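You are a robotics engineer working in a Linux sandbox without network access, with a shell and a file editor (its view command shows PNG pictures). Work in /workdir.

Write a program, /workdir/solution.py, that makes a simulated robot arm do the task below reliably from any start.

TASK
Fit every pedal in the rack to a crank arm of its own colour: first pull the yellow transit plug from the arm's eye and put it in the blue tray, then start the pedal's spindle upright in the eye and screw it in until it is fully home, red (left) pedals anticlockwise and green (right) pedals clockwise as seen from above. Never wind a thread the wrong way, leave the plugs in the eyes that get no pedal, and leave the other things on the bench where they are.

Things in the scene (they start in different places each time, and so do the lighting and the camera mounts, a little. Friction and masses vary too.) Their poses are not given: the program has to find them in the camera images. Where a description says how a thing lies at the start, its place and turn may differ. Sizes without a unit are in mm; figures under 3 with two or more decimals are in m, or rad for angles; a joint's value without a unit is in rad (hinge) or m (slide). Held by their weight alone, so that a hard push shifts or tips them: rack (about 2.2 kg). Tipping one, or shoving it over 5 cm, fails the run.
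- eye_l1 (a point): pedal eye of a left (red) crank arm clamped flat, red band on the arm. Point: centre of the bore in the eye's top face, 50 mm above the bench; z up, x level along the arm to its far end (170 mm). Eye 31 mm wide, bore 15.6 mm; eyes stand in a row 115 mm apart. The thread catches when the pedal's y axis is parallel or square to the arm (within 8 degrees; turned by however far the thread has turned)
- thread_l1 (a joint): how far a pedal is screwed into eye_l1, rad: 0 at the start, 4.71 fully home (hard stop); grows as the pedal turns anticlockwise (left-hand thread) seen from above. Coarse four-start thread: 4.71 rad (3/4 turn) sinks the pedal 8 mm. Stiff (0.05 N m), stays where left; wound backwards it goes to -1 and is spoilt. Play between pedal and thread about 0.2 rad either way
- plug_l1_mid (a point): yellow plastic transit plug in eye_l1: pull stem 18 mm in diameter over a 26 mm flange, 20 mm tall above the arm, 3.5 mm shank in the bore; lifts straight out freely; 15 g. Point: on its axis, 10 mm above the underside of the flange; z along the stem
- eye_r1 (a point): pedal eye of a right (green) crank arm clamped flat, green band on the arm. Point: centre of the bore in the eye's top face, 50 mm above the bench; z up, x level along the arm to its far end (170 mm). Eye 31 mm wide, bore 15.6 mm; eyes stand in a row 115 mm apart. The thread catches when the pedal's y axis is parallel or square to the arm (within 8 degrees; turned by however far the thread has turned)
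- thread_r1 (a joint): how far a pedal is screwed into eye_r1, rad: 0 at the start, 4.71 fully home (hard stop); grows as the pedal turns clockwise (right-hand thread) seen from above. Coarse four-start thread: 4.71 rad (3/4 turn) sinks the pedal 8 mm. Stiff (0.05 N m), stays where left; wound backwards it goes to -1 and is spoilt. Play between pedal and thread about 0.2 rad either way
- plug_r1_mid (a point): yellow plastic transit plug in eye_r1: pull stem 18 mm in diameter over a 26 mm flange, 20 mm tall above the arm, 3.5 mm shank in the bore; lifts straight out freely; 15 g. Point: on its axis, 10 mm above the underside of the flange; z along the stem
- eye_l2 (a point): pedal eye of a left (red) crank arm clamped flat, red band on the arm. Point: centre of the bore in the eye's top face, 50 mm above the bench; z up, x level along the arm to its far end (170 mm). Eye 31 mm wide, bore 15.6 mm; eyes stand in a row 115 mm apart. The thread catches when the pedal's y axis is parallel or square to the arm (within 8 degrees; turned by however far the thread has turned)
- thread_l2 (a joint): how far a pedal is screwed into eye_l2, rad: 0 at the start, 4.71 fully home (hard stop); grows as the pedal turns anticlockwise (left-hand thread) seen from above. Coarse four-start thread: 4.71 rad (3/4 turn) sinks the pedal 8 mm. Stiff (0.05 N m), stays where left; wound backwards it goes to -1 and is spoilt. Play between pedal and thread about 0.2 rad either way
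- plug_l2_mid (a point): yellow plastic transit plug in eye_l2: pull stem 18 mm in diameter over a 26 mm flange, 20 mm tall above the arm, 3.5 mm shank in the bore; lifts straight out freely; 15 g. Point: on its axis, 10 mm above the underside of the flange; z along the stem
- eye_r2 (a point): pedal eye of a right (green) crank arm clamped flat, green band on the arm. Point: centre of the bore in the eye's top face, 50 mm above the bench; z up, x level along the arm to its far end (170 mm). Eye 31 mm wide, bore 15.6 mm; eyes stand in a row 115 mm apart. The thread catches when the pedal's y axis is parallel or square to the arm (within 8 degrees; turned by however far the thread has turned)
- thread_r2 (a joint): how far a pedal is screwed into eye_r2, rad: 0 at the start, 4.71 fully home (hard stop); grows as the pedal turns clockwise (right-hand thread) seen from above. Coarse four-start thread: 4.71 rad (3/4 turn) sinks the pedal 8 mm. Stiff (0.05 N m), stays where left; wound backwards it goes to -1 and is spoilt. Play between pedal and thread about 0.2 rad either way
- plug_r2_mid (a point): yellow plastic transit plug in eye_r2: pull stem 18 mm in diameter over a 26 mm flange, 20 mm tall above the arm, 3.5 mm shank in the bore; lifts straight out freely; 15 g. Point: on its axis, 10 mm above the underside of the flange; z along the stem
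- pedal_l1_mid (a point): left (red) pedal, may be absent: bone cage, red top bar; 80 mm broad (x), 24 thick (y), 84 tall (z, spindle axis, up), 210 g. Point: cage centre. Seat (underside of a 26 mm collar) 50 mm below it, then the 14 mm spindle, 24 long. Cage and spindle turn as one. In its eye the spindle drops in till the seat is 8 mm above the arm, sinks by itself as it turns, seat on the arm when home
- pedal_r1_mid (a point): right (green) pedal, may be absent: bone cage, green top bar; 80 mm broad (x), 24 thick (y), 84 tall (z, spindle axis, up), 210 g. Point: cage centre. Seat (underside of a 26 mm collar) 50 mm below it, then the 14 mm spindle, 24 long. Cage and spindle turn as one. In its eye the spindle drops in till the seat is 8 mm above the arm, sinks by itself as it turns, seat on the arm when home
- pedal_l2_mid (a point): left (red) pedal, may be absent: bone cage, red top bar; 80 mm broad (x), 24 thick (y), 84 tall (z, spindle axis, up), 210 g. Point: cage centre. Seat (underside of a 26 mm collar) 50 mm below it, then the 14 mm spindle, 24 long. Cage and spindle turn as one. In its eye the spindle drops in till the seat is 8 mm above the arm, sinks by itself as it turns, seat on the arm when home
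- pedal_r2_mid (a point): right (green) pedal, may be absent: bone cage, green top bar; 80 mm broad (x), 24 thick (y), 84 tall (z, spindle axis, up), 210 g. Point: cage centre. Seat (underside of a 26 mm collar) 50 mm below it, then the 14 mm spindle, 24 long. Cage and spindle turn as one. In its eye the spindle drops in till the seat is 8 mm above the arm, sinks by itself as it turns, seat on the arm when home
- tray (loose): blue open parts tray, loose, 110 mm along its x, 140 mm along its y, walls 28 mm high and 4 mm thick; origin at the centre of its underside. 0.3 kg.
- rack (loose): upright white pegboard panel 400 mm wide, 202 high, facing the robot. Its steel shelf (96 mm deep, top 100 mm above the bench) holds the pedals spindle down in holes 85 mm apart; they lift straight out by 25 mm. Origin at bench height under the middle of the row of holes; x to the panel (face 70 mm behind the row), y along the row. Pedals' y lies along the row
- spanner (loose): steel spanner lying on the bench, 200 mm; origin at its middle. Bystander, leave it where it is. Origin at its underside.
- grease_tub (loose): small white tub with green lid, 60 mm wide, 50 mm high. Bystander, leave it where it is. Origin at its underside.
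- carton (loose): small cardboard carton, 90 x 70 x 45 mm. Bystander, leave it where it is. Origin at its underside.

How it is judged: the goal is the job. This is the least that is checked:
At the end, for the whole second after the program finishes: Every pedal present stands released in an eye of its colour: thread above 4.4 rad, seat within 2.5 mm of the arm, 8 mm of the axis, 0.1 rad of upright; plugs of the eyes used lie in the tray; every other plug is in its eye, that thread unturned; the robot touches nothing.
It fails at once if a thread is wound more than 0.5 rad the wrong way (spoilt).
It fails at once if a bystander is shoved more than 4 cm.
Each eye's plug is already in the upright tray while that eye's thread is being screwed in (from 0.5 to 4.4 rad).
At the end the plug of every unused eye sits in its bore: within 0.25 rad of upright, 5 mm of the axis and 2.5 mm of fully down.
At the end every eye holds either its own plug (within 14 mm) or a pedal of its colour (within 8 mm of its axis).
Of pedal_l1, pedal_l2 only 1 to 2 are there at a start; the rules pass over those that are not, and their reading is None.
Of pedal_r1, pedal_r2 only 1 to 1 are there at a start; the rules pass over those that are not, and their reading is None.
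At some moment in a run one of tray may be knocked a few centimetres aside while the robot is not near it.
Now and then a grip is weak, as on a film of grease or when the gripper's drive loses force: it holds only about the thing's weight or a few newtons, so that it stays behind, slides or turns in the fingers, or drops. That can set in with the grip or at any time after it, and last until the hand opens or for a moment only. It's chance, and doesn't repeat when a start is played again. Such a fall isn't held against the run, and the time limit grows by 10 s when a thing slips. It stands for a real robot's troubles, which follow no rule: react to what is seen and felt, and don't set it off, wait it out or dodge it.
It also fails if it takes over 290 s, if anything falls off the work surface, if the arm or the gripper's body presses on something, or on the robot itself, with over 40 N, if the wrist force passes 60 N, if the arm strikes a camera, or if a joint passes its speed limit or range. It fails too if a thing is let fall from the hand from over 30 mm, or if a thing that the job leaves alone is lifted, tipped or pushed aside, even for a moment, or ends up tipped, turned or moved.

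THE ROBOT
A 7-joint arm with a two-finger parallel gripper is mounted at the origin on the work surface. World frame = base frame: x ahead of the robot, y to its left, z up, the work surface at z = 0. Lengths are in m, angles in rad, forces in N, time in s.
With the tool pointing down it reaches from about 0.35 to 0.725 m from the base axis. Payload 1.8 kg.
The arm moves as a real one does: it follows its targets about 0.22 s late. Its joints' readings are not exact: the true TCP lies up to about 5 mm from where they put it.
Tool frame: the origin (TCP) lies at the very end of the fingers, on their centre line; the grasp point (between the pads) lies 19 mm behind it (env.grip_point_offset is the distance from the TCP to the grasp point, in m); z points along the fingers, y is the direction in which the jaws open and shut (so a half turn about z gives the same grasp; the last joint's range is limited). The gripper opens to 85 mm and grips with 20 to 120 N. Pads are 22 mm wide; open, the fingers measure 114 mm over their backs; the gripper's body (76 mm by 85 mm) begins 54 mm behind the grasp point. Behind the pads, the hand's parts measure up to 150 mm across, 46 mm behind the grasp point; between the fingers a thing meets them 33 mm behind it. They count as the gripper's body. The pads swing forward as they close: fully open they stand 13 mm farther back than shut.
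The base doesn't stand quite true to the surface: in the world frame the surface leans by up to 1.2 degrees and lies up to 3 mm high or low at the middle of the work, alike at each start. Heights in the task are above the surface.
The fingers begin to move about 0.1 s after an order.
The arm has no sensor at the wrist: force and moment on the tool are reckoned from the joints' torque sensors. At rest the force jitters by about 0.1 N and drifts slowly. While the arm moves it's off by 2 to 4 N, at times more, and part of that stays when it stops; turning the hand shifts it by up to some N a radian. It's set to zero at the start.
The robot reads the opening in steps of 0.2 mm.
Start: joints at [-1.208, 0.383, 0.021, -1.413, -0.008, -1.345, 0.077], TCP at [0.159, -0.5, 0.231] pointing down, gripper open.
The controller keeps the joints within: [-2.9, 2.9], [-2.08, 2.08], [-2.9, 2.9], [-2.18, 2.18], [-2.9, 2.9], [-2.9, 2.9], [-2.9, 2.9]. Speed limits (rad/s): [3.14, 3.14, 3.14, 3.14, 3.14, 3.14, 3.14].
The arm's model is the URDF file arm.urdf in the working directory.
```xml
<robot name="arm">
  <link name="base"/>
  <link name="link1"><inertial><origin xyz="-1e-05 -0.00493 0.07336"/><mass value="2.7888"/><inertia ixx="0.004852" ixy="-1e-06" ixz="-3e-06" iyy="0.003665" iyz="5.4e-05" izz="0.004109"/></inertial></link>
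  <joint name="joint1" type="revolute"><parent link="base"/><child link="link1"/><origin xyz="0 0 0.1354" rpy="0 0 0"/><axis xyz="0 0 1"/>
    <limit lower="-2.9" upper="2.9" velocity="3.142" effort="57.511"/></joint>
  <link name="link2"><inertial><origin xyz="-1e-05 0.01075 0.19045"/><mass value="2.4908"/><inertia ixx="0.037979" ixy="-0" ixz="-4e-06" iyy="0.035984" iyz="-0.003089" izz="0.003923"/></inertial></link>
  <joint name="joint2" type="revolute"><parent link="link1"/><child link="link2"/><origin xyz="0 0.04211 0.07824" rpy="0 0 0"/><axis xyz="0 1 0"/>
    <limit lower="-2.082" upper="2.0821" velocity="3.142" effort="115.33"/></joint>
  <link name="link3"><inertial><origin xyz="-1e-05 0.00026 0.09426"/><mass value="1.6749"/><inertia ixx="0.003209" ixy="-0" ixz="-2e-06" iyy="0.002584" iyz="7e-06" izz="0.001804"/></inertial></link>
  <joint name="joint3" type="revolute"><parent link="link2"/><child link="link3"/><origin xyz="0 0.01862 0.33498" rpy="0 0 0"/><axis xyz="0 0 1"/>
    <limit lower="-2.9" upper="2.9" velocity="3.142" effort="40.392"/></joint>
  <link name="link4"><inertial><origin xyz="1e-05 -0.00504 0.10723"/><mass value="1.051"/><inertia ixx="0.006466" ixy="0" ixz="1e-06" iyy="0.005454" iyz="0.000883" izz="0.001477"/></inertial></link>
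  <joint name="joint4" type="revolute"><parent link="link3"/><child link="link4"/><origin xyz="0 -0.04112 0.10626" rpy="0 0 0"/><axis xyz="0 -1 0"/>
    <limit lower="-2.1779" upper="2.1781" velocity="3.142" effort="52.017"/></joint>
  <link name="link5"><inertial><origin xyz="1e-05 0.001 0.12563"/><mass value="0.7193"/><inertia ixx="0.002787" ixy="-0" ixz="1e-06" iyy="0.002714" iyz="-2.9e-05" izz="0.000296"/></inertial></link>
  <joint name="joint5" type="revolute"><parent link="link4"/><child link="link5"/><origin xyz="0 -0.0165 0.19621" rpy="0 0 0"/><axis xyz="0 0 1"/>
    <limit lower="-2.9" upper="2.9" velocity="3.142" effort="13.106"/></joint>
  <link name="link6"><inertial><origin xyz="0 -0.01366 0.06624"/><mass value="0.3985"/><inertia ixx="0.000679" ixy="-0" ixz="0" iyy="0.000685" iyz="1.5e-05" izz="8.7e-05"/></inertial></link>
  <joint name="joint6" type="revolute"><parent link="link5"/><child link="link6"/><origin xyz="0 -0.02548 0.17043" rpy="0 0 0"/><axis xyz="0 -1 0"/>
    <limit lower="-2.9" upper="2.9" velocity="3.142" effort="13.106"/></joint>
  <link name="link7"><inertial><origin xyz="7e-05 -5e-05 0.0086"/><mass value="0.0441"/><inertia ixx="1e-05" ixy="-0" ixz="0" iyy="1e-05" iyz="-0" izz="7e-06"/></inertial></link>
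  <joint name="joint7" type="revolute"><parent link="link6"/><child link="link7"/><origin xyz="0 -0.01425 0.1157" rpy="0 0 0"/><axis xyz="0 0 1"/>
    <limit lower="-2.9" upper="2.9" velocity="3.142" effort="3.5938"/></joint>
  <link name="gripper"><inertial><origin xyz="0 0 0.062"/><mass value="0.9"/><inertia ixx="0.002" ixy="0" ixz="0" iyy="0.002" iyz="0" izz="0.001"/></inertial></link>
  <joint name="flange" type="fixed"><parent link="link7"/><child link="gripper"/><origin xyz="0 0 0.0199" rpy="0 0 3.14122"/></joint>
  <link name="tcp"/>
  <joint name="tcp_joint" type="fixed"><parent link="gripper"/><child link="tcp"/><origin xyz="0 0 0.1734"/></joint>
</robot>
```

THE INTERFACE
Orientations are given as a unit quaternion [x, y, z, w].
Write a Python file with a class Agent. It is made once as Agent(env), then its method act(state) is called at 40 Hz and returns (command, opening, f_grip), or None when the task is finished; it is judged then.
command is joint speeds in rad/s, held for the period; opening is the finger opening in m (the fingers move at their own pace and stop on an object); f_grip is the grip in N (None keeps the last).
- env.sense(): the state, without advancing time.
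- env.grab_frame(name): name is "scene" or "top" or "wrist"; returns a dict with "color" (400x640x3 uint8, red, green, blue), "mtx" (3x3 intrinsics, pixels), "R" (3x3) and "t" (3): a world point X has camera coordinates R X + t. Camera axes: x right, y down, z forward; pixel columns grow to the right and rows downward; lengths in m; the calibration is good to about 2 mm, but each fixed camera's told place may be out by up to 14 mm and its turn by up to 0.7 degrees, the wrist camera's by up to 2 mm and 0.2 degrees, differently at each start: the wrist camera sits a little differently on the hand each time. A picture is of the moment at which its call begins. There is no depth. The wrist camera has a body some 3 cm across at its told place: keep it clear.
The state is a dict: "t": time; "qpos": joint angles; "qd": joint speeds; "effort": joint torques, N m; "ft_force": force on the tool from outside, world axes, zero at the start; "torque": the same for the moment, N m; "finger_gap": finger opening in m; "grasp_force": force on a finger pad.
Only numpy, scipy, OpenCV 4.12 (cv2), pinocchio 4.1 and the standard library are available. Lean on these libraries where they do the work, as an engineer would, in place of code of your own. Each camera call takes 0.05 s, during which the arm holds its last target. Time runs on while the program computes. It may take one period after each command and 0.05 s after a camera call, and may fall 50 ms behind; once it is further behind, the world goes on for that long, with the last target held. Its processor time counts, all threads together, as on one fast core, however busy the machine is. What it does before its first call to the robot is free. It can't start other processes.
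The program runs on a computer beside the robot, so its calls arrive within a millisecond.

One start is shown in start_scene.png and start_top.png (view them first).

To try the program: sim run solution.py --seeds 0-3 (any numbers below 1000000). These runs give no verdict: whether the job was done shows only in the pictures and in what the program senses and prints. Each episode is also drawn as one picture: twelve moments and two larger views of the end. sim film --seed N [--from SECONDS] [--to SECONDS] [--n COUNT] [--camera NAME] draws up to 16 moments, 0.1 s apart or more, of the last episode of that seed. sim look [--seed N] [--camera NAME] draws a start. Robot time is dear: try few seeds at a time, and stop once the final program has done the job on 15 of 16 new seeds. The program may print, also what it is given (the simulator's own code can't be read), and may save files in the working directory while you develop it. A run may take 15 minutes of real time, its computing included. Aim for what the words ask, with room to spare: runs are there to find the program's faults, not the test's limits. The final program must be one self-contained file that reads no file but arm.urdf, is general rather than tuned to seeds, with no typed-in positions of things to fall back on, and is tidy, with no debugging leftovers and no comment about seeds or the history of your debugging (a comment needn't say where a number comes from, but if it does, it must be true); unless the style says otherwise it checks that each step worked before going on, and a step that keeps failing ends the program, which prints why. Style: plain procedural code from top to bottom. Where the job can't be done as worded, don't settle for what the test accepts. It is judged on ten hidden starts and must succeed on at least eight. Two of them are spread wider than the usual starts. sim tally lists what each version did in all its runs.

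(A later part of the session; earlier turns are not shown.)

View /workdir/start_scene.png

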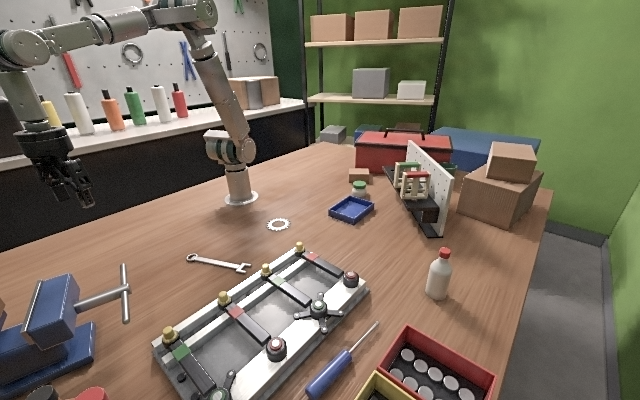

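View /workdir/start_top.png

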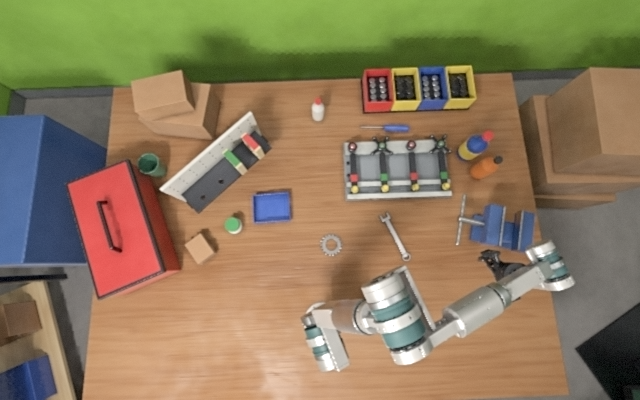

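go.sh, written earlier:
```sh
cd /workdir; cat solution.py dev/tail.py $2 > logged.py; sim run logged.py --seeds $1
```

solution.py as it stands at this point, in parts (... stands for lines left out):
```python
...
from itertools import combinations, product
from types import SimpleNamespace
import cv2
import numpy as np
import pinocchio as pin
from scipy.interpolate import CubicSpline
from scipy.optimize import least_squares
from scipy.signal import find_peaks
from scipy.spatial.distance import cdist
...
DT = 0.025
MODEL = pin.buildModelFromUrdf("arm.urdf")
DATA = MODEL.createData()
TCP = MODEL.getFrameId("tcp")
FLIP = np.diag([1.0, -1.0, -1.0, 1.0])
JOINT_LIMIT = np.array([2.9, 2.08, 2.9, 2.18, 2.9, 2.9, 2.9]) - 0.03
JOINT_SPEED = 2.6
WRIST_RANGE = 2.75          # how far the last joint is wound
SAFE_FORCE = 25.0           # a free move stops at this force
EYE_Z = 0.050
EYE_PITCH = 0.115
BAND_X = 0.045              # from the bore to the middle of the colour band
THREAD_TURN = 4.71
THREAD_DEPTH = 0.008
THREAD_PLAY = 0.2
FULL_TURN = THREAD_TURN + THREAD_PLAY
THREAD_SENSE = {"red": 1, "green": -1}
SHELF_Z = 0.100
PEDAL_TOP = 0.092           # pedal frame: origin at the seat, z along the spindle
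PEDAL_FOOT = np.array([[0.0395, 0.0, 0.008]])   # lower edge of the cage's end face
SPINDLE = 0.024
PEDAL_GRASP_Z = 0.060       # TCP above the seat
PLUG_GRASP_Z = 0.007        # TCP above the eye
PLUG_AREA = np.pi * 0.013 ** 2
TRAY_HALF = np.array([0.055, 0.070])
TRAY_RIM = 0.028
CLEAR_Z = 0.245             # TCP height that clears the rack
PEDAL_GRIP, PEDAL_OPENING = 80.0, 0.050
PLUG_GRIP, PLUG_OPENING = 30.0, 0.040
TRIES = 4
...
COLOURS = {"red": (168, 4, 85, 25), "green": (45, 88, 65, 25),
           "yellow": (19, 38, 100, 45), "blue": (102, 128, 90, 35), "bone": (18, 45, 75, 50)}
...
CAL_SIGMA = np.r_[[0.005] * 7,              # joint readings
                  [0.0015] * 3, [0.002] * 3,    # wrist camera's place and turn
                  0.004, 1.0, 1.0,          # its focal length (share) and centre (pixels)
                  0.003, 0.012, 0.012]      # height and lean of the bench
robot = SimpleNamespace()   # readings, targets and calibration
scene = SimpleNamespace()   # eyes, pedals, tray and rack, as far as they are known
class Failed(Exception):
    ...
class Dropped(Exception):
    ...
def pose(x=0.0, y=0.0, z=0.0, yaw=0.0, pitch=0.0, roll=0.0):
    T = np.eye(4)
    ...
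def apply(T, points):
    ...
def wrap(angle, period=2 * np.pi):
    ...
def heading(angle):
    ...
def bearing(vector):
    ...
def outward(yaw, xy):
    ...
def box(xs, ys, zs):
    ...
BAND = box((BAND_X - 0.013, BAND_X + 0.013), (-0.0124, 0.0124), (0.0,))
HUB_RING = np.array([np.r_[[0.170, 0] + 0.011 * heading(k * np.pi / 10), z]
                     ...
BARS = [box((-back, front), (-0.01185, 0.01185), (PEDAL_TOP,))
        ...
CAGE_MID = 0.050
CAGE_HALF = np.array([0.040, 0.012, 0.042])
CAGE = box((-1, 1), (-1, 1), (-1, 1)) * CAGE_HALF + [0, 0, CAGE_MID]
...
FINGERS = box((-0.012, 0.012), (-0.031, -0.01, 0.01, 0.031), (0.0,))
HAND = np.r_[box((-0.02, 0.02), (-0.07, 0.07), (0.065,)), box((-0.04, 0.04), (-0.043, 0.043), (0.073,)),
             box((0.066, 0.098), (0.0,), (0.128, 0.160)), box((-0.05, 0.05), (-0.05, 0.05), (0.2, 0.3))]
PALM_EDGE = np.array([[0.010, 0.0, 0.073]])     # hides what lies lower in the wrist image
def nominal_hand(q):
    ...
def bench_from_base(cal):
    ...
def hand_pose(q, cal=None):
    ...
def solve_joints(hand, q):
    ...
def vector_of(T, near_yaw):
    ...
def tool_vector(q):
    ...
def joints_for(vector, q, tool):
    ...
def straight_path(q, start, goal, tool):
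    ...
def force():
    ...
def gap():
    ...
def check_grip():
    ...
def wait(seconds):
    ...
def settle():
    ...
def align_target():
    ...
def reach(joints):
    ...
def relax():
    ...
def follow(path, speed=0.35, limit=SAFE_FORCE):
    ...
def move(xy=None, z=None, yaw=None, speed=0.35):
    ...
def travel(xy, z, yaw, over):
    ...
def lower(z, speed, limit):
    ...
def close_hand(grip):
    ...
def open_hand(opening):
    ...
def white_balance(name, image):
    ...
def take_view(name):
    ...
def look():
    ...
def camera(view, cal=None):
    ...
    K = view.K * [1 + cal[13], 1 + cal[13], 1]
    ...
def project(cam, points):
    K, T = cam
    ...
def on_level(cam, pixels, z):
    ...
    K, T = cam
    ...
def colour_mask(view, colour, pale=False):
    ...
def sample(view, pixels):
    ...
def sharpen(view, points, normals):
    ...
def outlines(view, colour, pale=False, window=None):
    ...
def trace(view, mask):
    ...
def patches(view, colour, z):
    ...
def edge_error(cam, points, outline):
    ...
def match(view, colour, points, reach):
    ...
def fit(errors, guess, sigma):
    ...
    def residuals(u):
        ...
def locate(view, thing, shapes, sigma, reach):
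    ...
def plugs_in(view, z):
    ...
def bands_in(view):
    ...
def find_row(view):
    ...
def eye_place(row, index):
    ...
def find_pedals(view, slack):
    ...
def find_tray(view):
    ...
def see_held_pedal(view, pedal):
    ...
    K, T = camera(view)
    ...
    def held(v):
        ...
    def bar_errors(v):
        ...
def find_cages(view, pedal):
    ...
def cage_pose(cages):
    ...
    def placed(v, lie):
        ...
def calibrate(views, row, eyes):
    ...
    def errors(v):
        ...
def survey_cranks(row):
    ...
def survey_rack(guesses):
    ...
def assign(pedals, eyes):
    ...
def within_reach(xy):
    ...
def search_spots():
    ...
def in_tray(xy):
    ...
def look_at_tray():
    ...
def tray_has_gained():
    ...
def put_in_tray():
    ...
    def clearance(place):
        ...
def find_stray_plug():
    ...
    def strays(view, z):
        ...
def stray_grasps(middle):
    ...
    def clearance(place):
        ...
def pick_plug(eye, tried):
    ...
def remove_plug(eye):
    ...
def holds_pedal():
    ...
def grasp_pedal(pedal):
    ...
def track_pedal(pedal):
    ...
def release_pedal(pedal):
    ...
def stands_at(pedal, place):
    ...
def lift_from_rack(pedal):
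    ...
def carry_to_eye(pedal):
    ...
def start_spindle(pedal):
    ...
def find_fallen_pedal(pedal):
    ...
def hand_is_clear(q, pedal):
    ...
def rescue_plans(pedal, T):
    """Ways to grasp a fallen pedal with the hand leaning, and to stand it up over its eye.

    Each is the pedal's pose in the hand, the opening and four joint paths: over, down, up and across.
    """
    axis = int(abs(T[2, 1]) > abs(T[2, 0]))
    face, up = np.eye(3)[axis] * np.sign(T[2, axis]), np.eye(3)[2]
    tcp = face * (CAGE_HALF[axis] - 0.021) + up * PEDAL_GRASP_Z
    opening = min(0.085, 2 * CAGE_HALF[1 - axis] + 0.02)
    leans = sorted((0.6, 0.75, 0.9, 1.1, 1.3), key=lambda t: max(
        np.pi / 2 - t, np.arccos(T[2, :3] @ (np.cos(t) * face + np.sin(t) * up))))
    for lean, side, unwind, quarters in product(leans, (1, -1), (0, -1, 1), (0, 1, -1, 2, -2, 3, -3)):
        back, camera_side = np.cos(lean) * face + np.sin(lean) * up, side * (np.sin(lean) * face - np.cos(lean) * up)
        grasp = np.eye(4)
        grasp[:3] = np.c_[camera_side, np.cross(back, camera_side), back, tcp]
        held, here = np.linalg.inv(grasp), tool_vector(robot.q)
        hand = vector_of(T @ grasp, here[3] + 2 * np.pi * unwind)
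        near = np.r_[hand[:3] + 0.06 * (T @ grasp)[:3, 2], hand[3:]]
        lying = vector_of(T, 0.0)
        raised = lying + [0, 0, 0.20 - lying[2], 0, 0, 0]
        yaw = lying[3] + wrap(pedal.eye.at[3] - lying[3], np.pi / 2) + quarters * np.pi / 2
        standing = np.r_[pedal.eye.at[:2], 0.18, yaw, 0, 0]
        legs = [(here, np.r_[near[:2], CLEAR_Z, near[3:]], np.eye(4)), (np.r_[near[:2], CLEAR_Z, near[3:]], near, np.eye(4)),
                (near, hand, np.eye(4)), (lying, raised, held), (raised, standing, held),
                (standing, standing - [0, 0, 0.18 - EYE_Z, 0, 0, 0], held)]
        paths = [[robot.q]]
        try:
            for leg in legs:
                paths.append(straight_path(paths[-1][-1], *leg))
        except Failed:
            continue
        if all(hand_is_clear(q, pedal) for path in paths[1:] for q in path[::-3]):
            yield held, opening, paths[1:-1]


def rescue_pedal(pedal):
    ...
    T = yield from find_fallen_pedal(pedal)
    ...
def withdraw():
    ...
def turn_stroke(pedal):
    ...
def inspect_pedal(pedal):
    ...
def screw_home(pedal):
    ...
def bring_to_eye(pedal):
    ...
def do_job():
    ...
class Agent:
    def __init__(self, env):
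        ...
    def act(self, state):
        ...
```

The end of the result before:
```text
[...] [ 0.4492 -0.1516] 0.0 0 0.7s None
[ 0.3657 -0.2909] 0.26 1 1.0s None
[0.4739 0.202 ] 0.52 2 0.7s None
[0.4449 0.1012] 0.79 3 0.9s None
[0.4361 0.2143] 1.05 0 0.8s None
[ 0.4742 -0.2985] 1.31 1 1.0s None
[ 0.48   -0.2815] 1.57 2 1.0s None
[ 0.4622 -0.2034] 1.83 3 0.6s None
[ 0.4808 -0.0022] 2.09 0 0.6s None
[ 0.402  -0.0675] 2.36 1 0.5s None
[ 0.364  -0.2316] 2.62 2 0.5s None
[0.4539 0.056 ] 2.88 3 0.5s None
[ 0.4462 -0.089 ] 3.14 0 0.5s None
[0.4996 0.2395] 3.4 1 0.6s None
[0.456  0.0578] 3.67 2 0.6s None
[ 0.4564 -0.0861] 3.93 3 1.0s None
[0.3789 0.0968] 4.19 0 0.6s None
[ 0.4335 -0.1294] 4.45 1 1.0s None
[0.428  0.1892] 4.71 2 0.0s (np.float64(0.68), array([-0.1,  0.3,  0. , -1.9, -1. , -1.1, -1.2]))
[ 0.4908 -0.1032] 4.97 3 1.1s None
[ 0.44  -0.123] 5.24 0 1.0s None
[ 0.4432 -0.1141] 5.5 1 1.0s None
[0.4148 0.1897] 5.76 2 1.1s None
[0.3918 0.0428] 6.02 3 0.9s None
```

```bash
cd /workdir; sed -i 's/leans = sorted((0.6, 0.75, 0.9, 1.1, 1.3)/leans = sorted((0.0, 0.2, 0.4, 0.6, 0.75, 0.9, 1.1, 1.3)/' solution.py
cat > dev/t11.py <<'E'
exec(open('dev/t10.py').read().split("C={")[0])
import collections
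robot.start=V[0].q
rng=np.random.default_rng(0);sp=S.straight_path;hc=S.hand_is_clear
cnt=collections.Counter();st={'n':0}
def sp2(q,a,b,tool):
    st['n']=0 if q is robot.q else st['n']+1
    try: return sp(q,a,b,tool)
    except Failed: cnt[st['n']]+=1;raise
def hc2(q,p):
    r=hc(q,p)
    if not r: cnt['hit']+=1
    return r
S.straight_path=sp2;S.hand_is_clear=hc2
for i in range(24):
    a=i*2*np.pi/24;k=i%3
    xy,z=[(np.array([rng.uniform(.38,.47),rng.uniform(.06,.2)]),.012),(np.array([rng.uniform(.36,.39),rng.uniform(-.35,-.1)]),.012),(np.array([rng.uniform(.47,.52),rng.uniform(-.3,-.1)]),.062)][k]
    T=pose(*xy,z,a)@pose(yaw=np.pi/2,roll=np.pi/2)@pose(z=-.05);p.eye=scene.eyes[i%4];cnt.clear()
    robot.q=solve_joints(pose(*within_reach(xy),.245,bearing(xy)),np.r_[bearing(xy),robot.start[1:6],0])
    t=time.time();pl=next(rescue_plans(p,T),None);print(xy,z,round(a,2),i%4,'%.1fs'%(time.time()-t),pl and (np.arcsin(pl[0][2,2]).round(2),pl[2][-1][-1].round(1)),dict(cnt))
E
python3 dev/t11.py
```

```text
[0.4373 0.0978] 0.012 0.0 0 1.0s (np.float64(0.2), array([-0.6,  0.7,  0. , -1.5,  1. , -1.9, -2.3])) {0: 224, 4: 25, 'hit': 10, 1: 14, 5: 1}
[ 0.3763 -0.1162] 0.012 0.26 1 1.1s (np.float64(0.2), array([-0.8,  0.9,  0. , -1.2,  1. , -2.1, -2.3])) {1: 42, 0: 182, 5: 3, 'hit': 16, 4: 31}
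[ 0.5132 -0.1917] 0.062 0.52 2 0.0s (np.float64(0.75), array([-0.8,  0.1,  0. , -1.9,  0.9, -0.7,  1.7])) {}
[0.407  0.1192] 0.012 0.79 3 1.1s (np.float64(0.2), array([-1.2,  0.5,  0. , -1.9,  1.7, -1.2,  0.8])) {1: 35, 0: 168, 'hit': 19, 4: 23, 2: 7}
[ 0.3899 -0.1048] 0.012 1.05 0 1.2s (np.float64(0.2), array([ 0.5,  0.6,  0. , -1.9, -1. , -1.7, -0.6])) {'hit': 27, 4: 52, 0: 168, 5: 1, 2: 7}
[ 0.4963 -0.238 ] 0.062 1.31 1 0.0s (np.float64(0.75), array([-0.7,  0.6,  0. , -1.3,  0.6, -1.8,  0.9])) {}
[0.4237 0.1845] 0.012 1.57 2 0.4s (np.float64(0.6), array([-0.8,  0.9,  0. , -0.8,  0.7, -2.1,  0.9])) {'hit': 16, 4: 12, 0: 56}
[ 0.3717 -0.1274] 0.012 1.83 3 0.9s (np.float64(0.0), array([-1.2,  0.6,  0. , -1.9,  1.8, -1.4, -2.6])) {0: 259, 1: 49, 4: 7, 'hit': 2}
[ 0.5138 -0.2883] 0.062 2.09 0 0.3s (np.float64(0.6), array([-0.5,  0.5,  0. , -1.5,  0.8, -1.7,  0.9])) {1: 28, 0: 56}
[0.4103 0.081 ] 0.012 2.36 1 1.0s None {1: 49, 0: 259, 2: 14, 'hit': 4, 4: 10}
[ 0.3627 -0.2049] 0.012 2.62 2 0.9s None {0: 315, 1: 14, 5: 1, 'hit': 2, 4: 4}
[ 0.5015 -0.1146] 0.062 2.88 3 0.5s (np.float64(0.4), array([-0.3,  0.5,  0. , -2. , -1.5, -1.1, -0.8])) {0: 154, 1: 14, 4: 1}
[0.4196 0.1936] 0.012 3.14 0 0.7s (np.float64(0.2), array([ 0.5,  0.6,  0. , -1.9, -1. , -1.7, -0.6])) {0: 238, 1: 14, 'hit': 1}
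[ 0.3827 -0.2256] 0.012 3.4 1 0.5s (np.float64(0.4), array([-0.2,  1.1,  0. , -0.7, -0.3, -2.5, -0.3])) {1: 56, 0: 112}
[ 0.4757 -0.1542] 0.062 3.67 2 0.0s (np.float64(0.75), array([-0.3,  1. ,  0. , -0.7, -0.4, -2.3, -0.5])) {}
[0.4635 0.1955] 0.012 3.93 3 0.5s (np.float64(0.4), array([-0.3,  0.5,  0. , -2. , -1.5, -1.1, -0.8])) {1: 28, 0: 140, 4: 1}
[ 0.3867 -0.1444] 0.012 4.19 0 0.0s (np.float64(0.75), array([ 0.4,  0.4,  0. , -1.8, -0.8, -1.5, -0.9])) {}
[ 0.4921 -0.1138] 0.062 4.45 1 0.0s (np.float64(0.75), array([ 0.2,  0.3,  0. , -1.9, -0.9, -1.3, -1. ])) {}
[0.3836 0.1625] 0.012 4.71 2 0.0s (np.float64(0.75), array([-0.1,  0.3,  0. , -1.9, -1. , -1.1, -1.2])) {}
[ 0.3879 -0.3335] 0.012 4.97 3 1.1s (np.float64(0.2), array([-1.2,  0.5,  0. , -1.9,  1.7, -1.2,  0.8])) {'hit': 15, 4: 33, 0: 210}
[ 0.4829 -0.2517] 0.062 5.24 0 0.3s (np.float64(0.6), array([ 0.4,  0.4,  0. , -1.8, -0.8, -1.5, -0.8])) {0: 84}
[0.4599 0.0916] 0.012 5.5 1 1.4s (np.float64(0.2), array([ 0.3,  0.6,  0. , -2. , -1.2, -1.6,  2.6])) {'hit': 35, 4: 51, 5: 5, 0: 182}
[ 0.3687 -0.2468] 0.012 5.76 2 1.1s (np.float64(0.2), array([-0.9,  1.1,  0. , -0.7,  1. , -2.3, -2.1])) {0: 238, 'hit': 19, 4: 16, 5: 1}
[ 0.5124 -0.2709] 0.062 6.02 3 0.5s (np.float64(0.4), array([-1.1,  0.4,  0. , -1.8,  1.5, -1. , -2.1])) {0: 189}
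```

```bash
cd /workdir; echo "DROP={'pedal':.2}" | cat - dev/drop.py > dev/d1.py;  echo "DROP={'plug':.02,'pedal':.42}" | cat - dev/drop.py > dev/d2.py; bash dev/go.sh 4 dev/d1.py; bash dev/go.sh 5 dev/d2.py
```

```text
seed 4: ran (119.26 s, 1.36 s of it while the program computed)
  peaks (forces smoothed over 0.04 s; joint_speed as a share of its limit): {'wrist_N': 17.5, 'joint_speed': 0.78}
  printed:
    8.5 calibrated on 18 sightings, median error 0.16 px
    13.4 pedals in the rack: red, green
    15.8    locate red True [ 0.3  0.1 -0.  -0.1] [ 466.5 -201.8   50.   -49.7]
    25.2 the plug of a red eye is in the tray
    27.4    locate green True [ 0.6  0.6 -0.1 -0. ] [472.5 -86.4  49.9 -49.6]
    36.6 the plug of a green eye is in the tray
    39.3    locate red True [-1.3  1.9  0.5 13.2] [492.1 218.1 100.5 695.4]
    42.0    held (array([  0.2,  -0.1, -59.8,   0. ,  -0.4,   0. ]), 'seat', array([492.1, 219.3, 137.4]))
    43.3    INJECT pedal [0.4256 0.0259 0.196 ]
    43.4    WEAK 0.0 25.4
    44.6 the red pedal slipped from the fingers
    44.6    weak ends 0.0 0.0
    47.8    locate red False [0. 0. 0. 0.] [ 466.5 -201.8   58.   -49.7]
    67.1 the spindle is not in the bore yet
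    76.1    locate red True [ -0.4  -0.7  -0.1 -20.4] [ 466.  -202.5   57.9 -177.3]
    77.4    locate red True [-0.1 -0.8  0.9  4.9] [ 466.4 -202.6   58.8 -172.4]
    77.4 red pedal turned -0.12 rad, sunk 0.0 mm, seat 8.9 mm above the arm
    85.9    locate red True [   0.1    0.4   -0.7 -151. ] [ 466.6 -201.4   54.7 -862.6]
    85.9 red pedal turned 2.33 rad, sunk 3.8 mm, seat 4.7 mm above the arm
    92.1    locate red True [ -0.2   0.5  -0.6 -88.1] [ 466.3 -201.3   50.4 1630.6]
    92.1 red pedal turned 4.82 rad, sunk 7.7 mm, seat 0.5 mm above the arm
    94.6    locate green True [-0.7 -0.2 -0.3 -5.1] [546.  152.3  99.7 693.4]
    97.3    held (array([  0.3,  -0.2, -59.7,   0. ,  -0.3,   0.2]), 'seat', array([546.4, 153.1, 137.4]))
    99.7    held (array([ -0.2,  -0.2, -61. ,   0. ,  -0.4,  -0. ]), 'seat', array([472.8, -85.7, 123.7]))
    103.9    held (array([  0.1,  -0.2, -61. ,   0. ,  -0.6,   0.1]), 'seat', array([473.4, -85.8,  56.3]))
    111.0    locate green True [  0.5  -0.2   0.2 130.4] [473.  -86.6  54.1 442.5]
    111.0 green pedal turned 2.65 rad, sunk 2.3 mm, seat 4.3 mm above the arm
    116.8    locate green True [ 0.  -0.2 -0.6 85.7] [  472.5   -86.6    50.4 -1733. ]
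    116.8 green pedal turned 4.82 rad, sunk 5.7 mm, seat 0.5 mm above the arm
    117.8 all pedals are home
    117.8 dev/run_13b3.pkl [ 0.     -0.0035  0.0006  0.0013  0.0004  0.0024  0.0032 -0.0006  0.0004 -0.0003  0.0005 -0.0005  0.0003  0.0001 -0.1511  0.2164  0.0019 -0.0135  0.0064]
seed 4 drawn, picture: /workdir/pics/film_11_4.png
1 run
seed 5: ran (77.16 s, 0.18 s of it while the program computed)
  peaks (forces smoothed over 0.04 s; joint_speed as a share of its limit): {'wrist_N': 15.89, 'joint_speed': 0.62}
  printed:
    8.6 calibrated on 16 sightings, median error 0.26 px
    13.2 pedals in the rack: red, green, red
    15.6    locate red True [ 0.6  0.7 -0.1  0. ] [513.3 -98.4  49.9 -22.7]
    18.4    INJECT plug [ 0.511  -0.0778  0.2162]
    18.6    WEAK 0.0 18.9
    19.0 the plug slipped from the fingers
    19.0    weak ends 0.0 7.1
    23.2    locate red True [-0.   0.  -0.  -0.1] [513.3 -98.4  49.9 -22.7]
    40.8 the plug of a red eye is in the tray
    43.3    locate green True [ 0.3  0.1 -0.1 -0. ] [ 510.4 -214.    49.9  -22.7]
    52.8 the plug of a green eye is in the tray
    55.6    locate red True [-0.5 -0.7  0.  -0. ] [ 504.4 -444.7   50.   -22.7]
    67.7    locate red True [-0.  0.  0.  0.] [ 504.4 -444.7   50.   -22.7]
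    75.8 giving up: a fallen plug cannot be found
    75.8 dev/run_10a5.pkl [-0.     -0.0028  0.0007  0.0026  0.0009  0.0022  0.001  -0.0009  0.0011  0.0001 -0.0001 -0.0011  0.0003  0.0008  0.1604 -0.3905  0.0011 -0.0121  0.0048]
seed 5 drawn, picture: /workdir/pics/film_12_5.png
1 run
```

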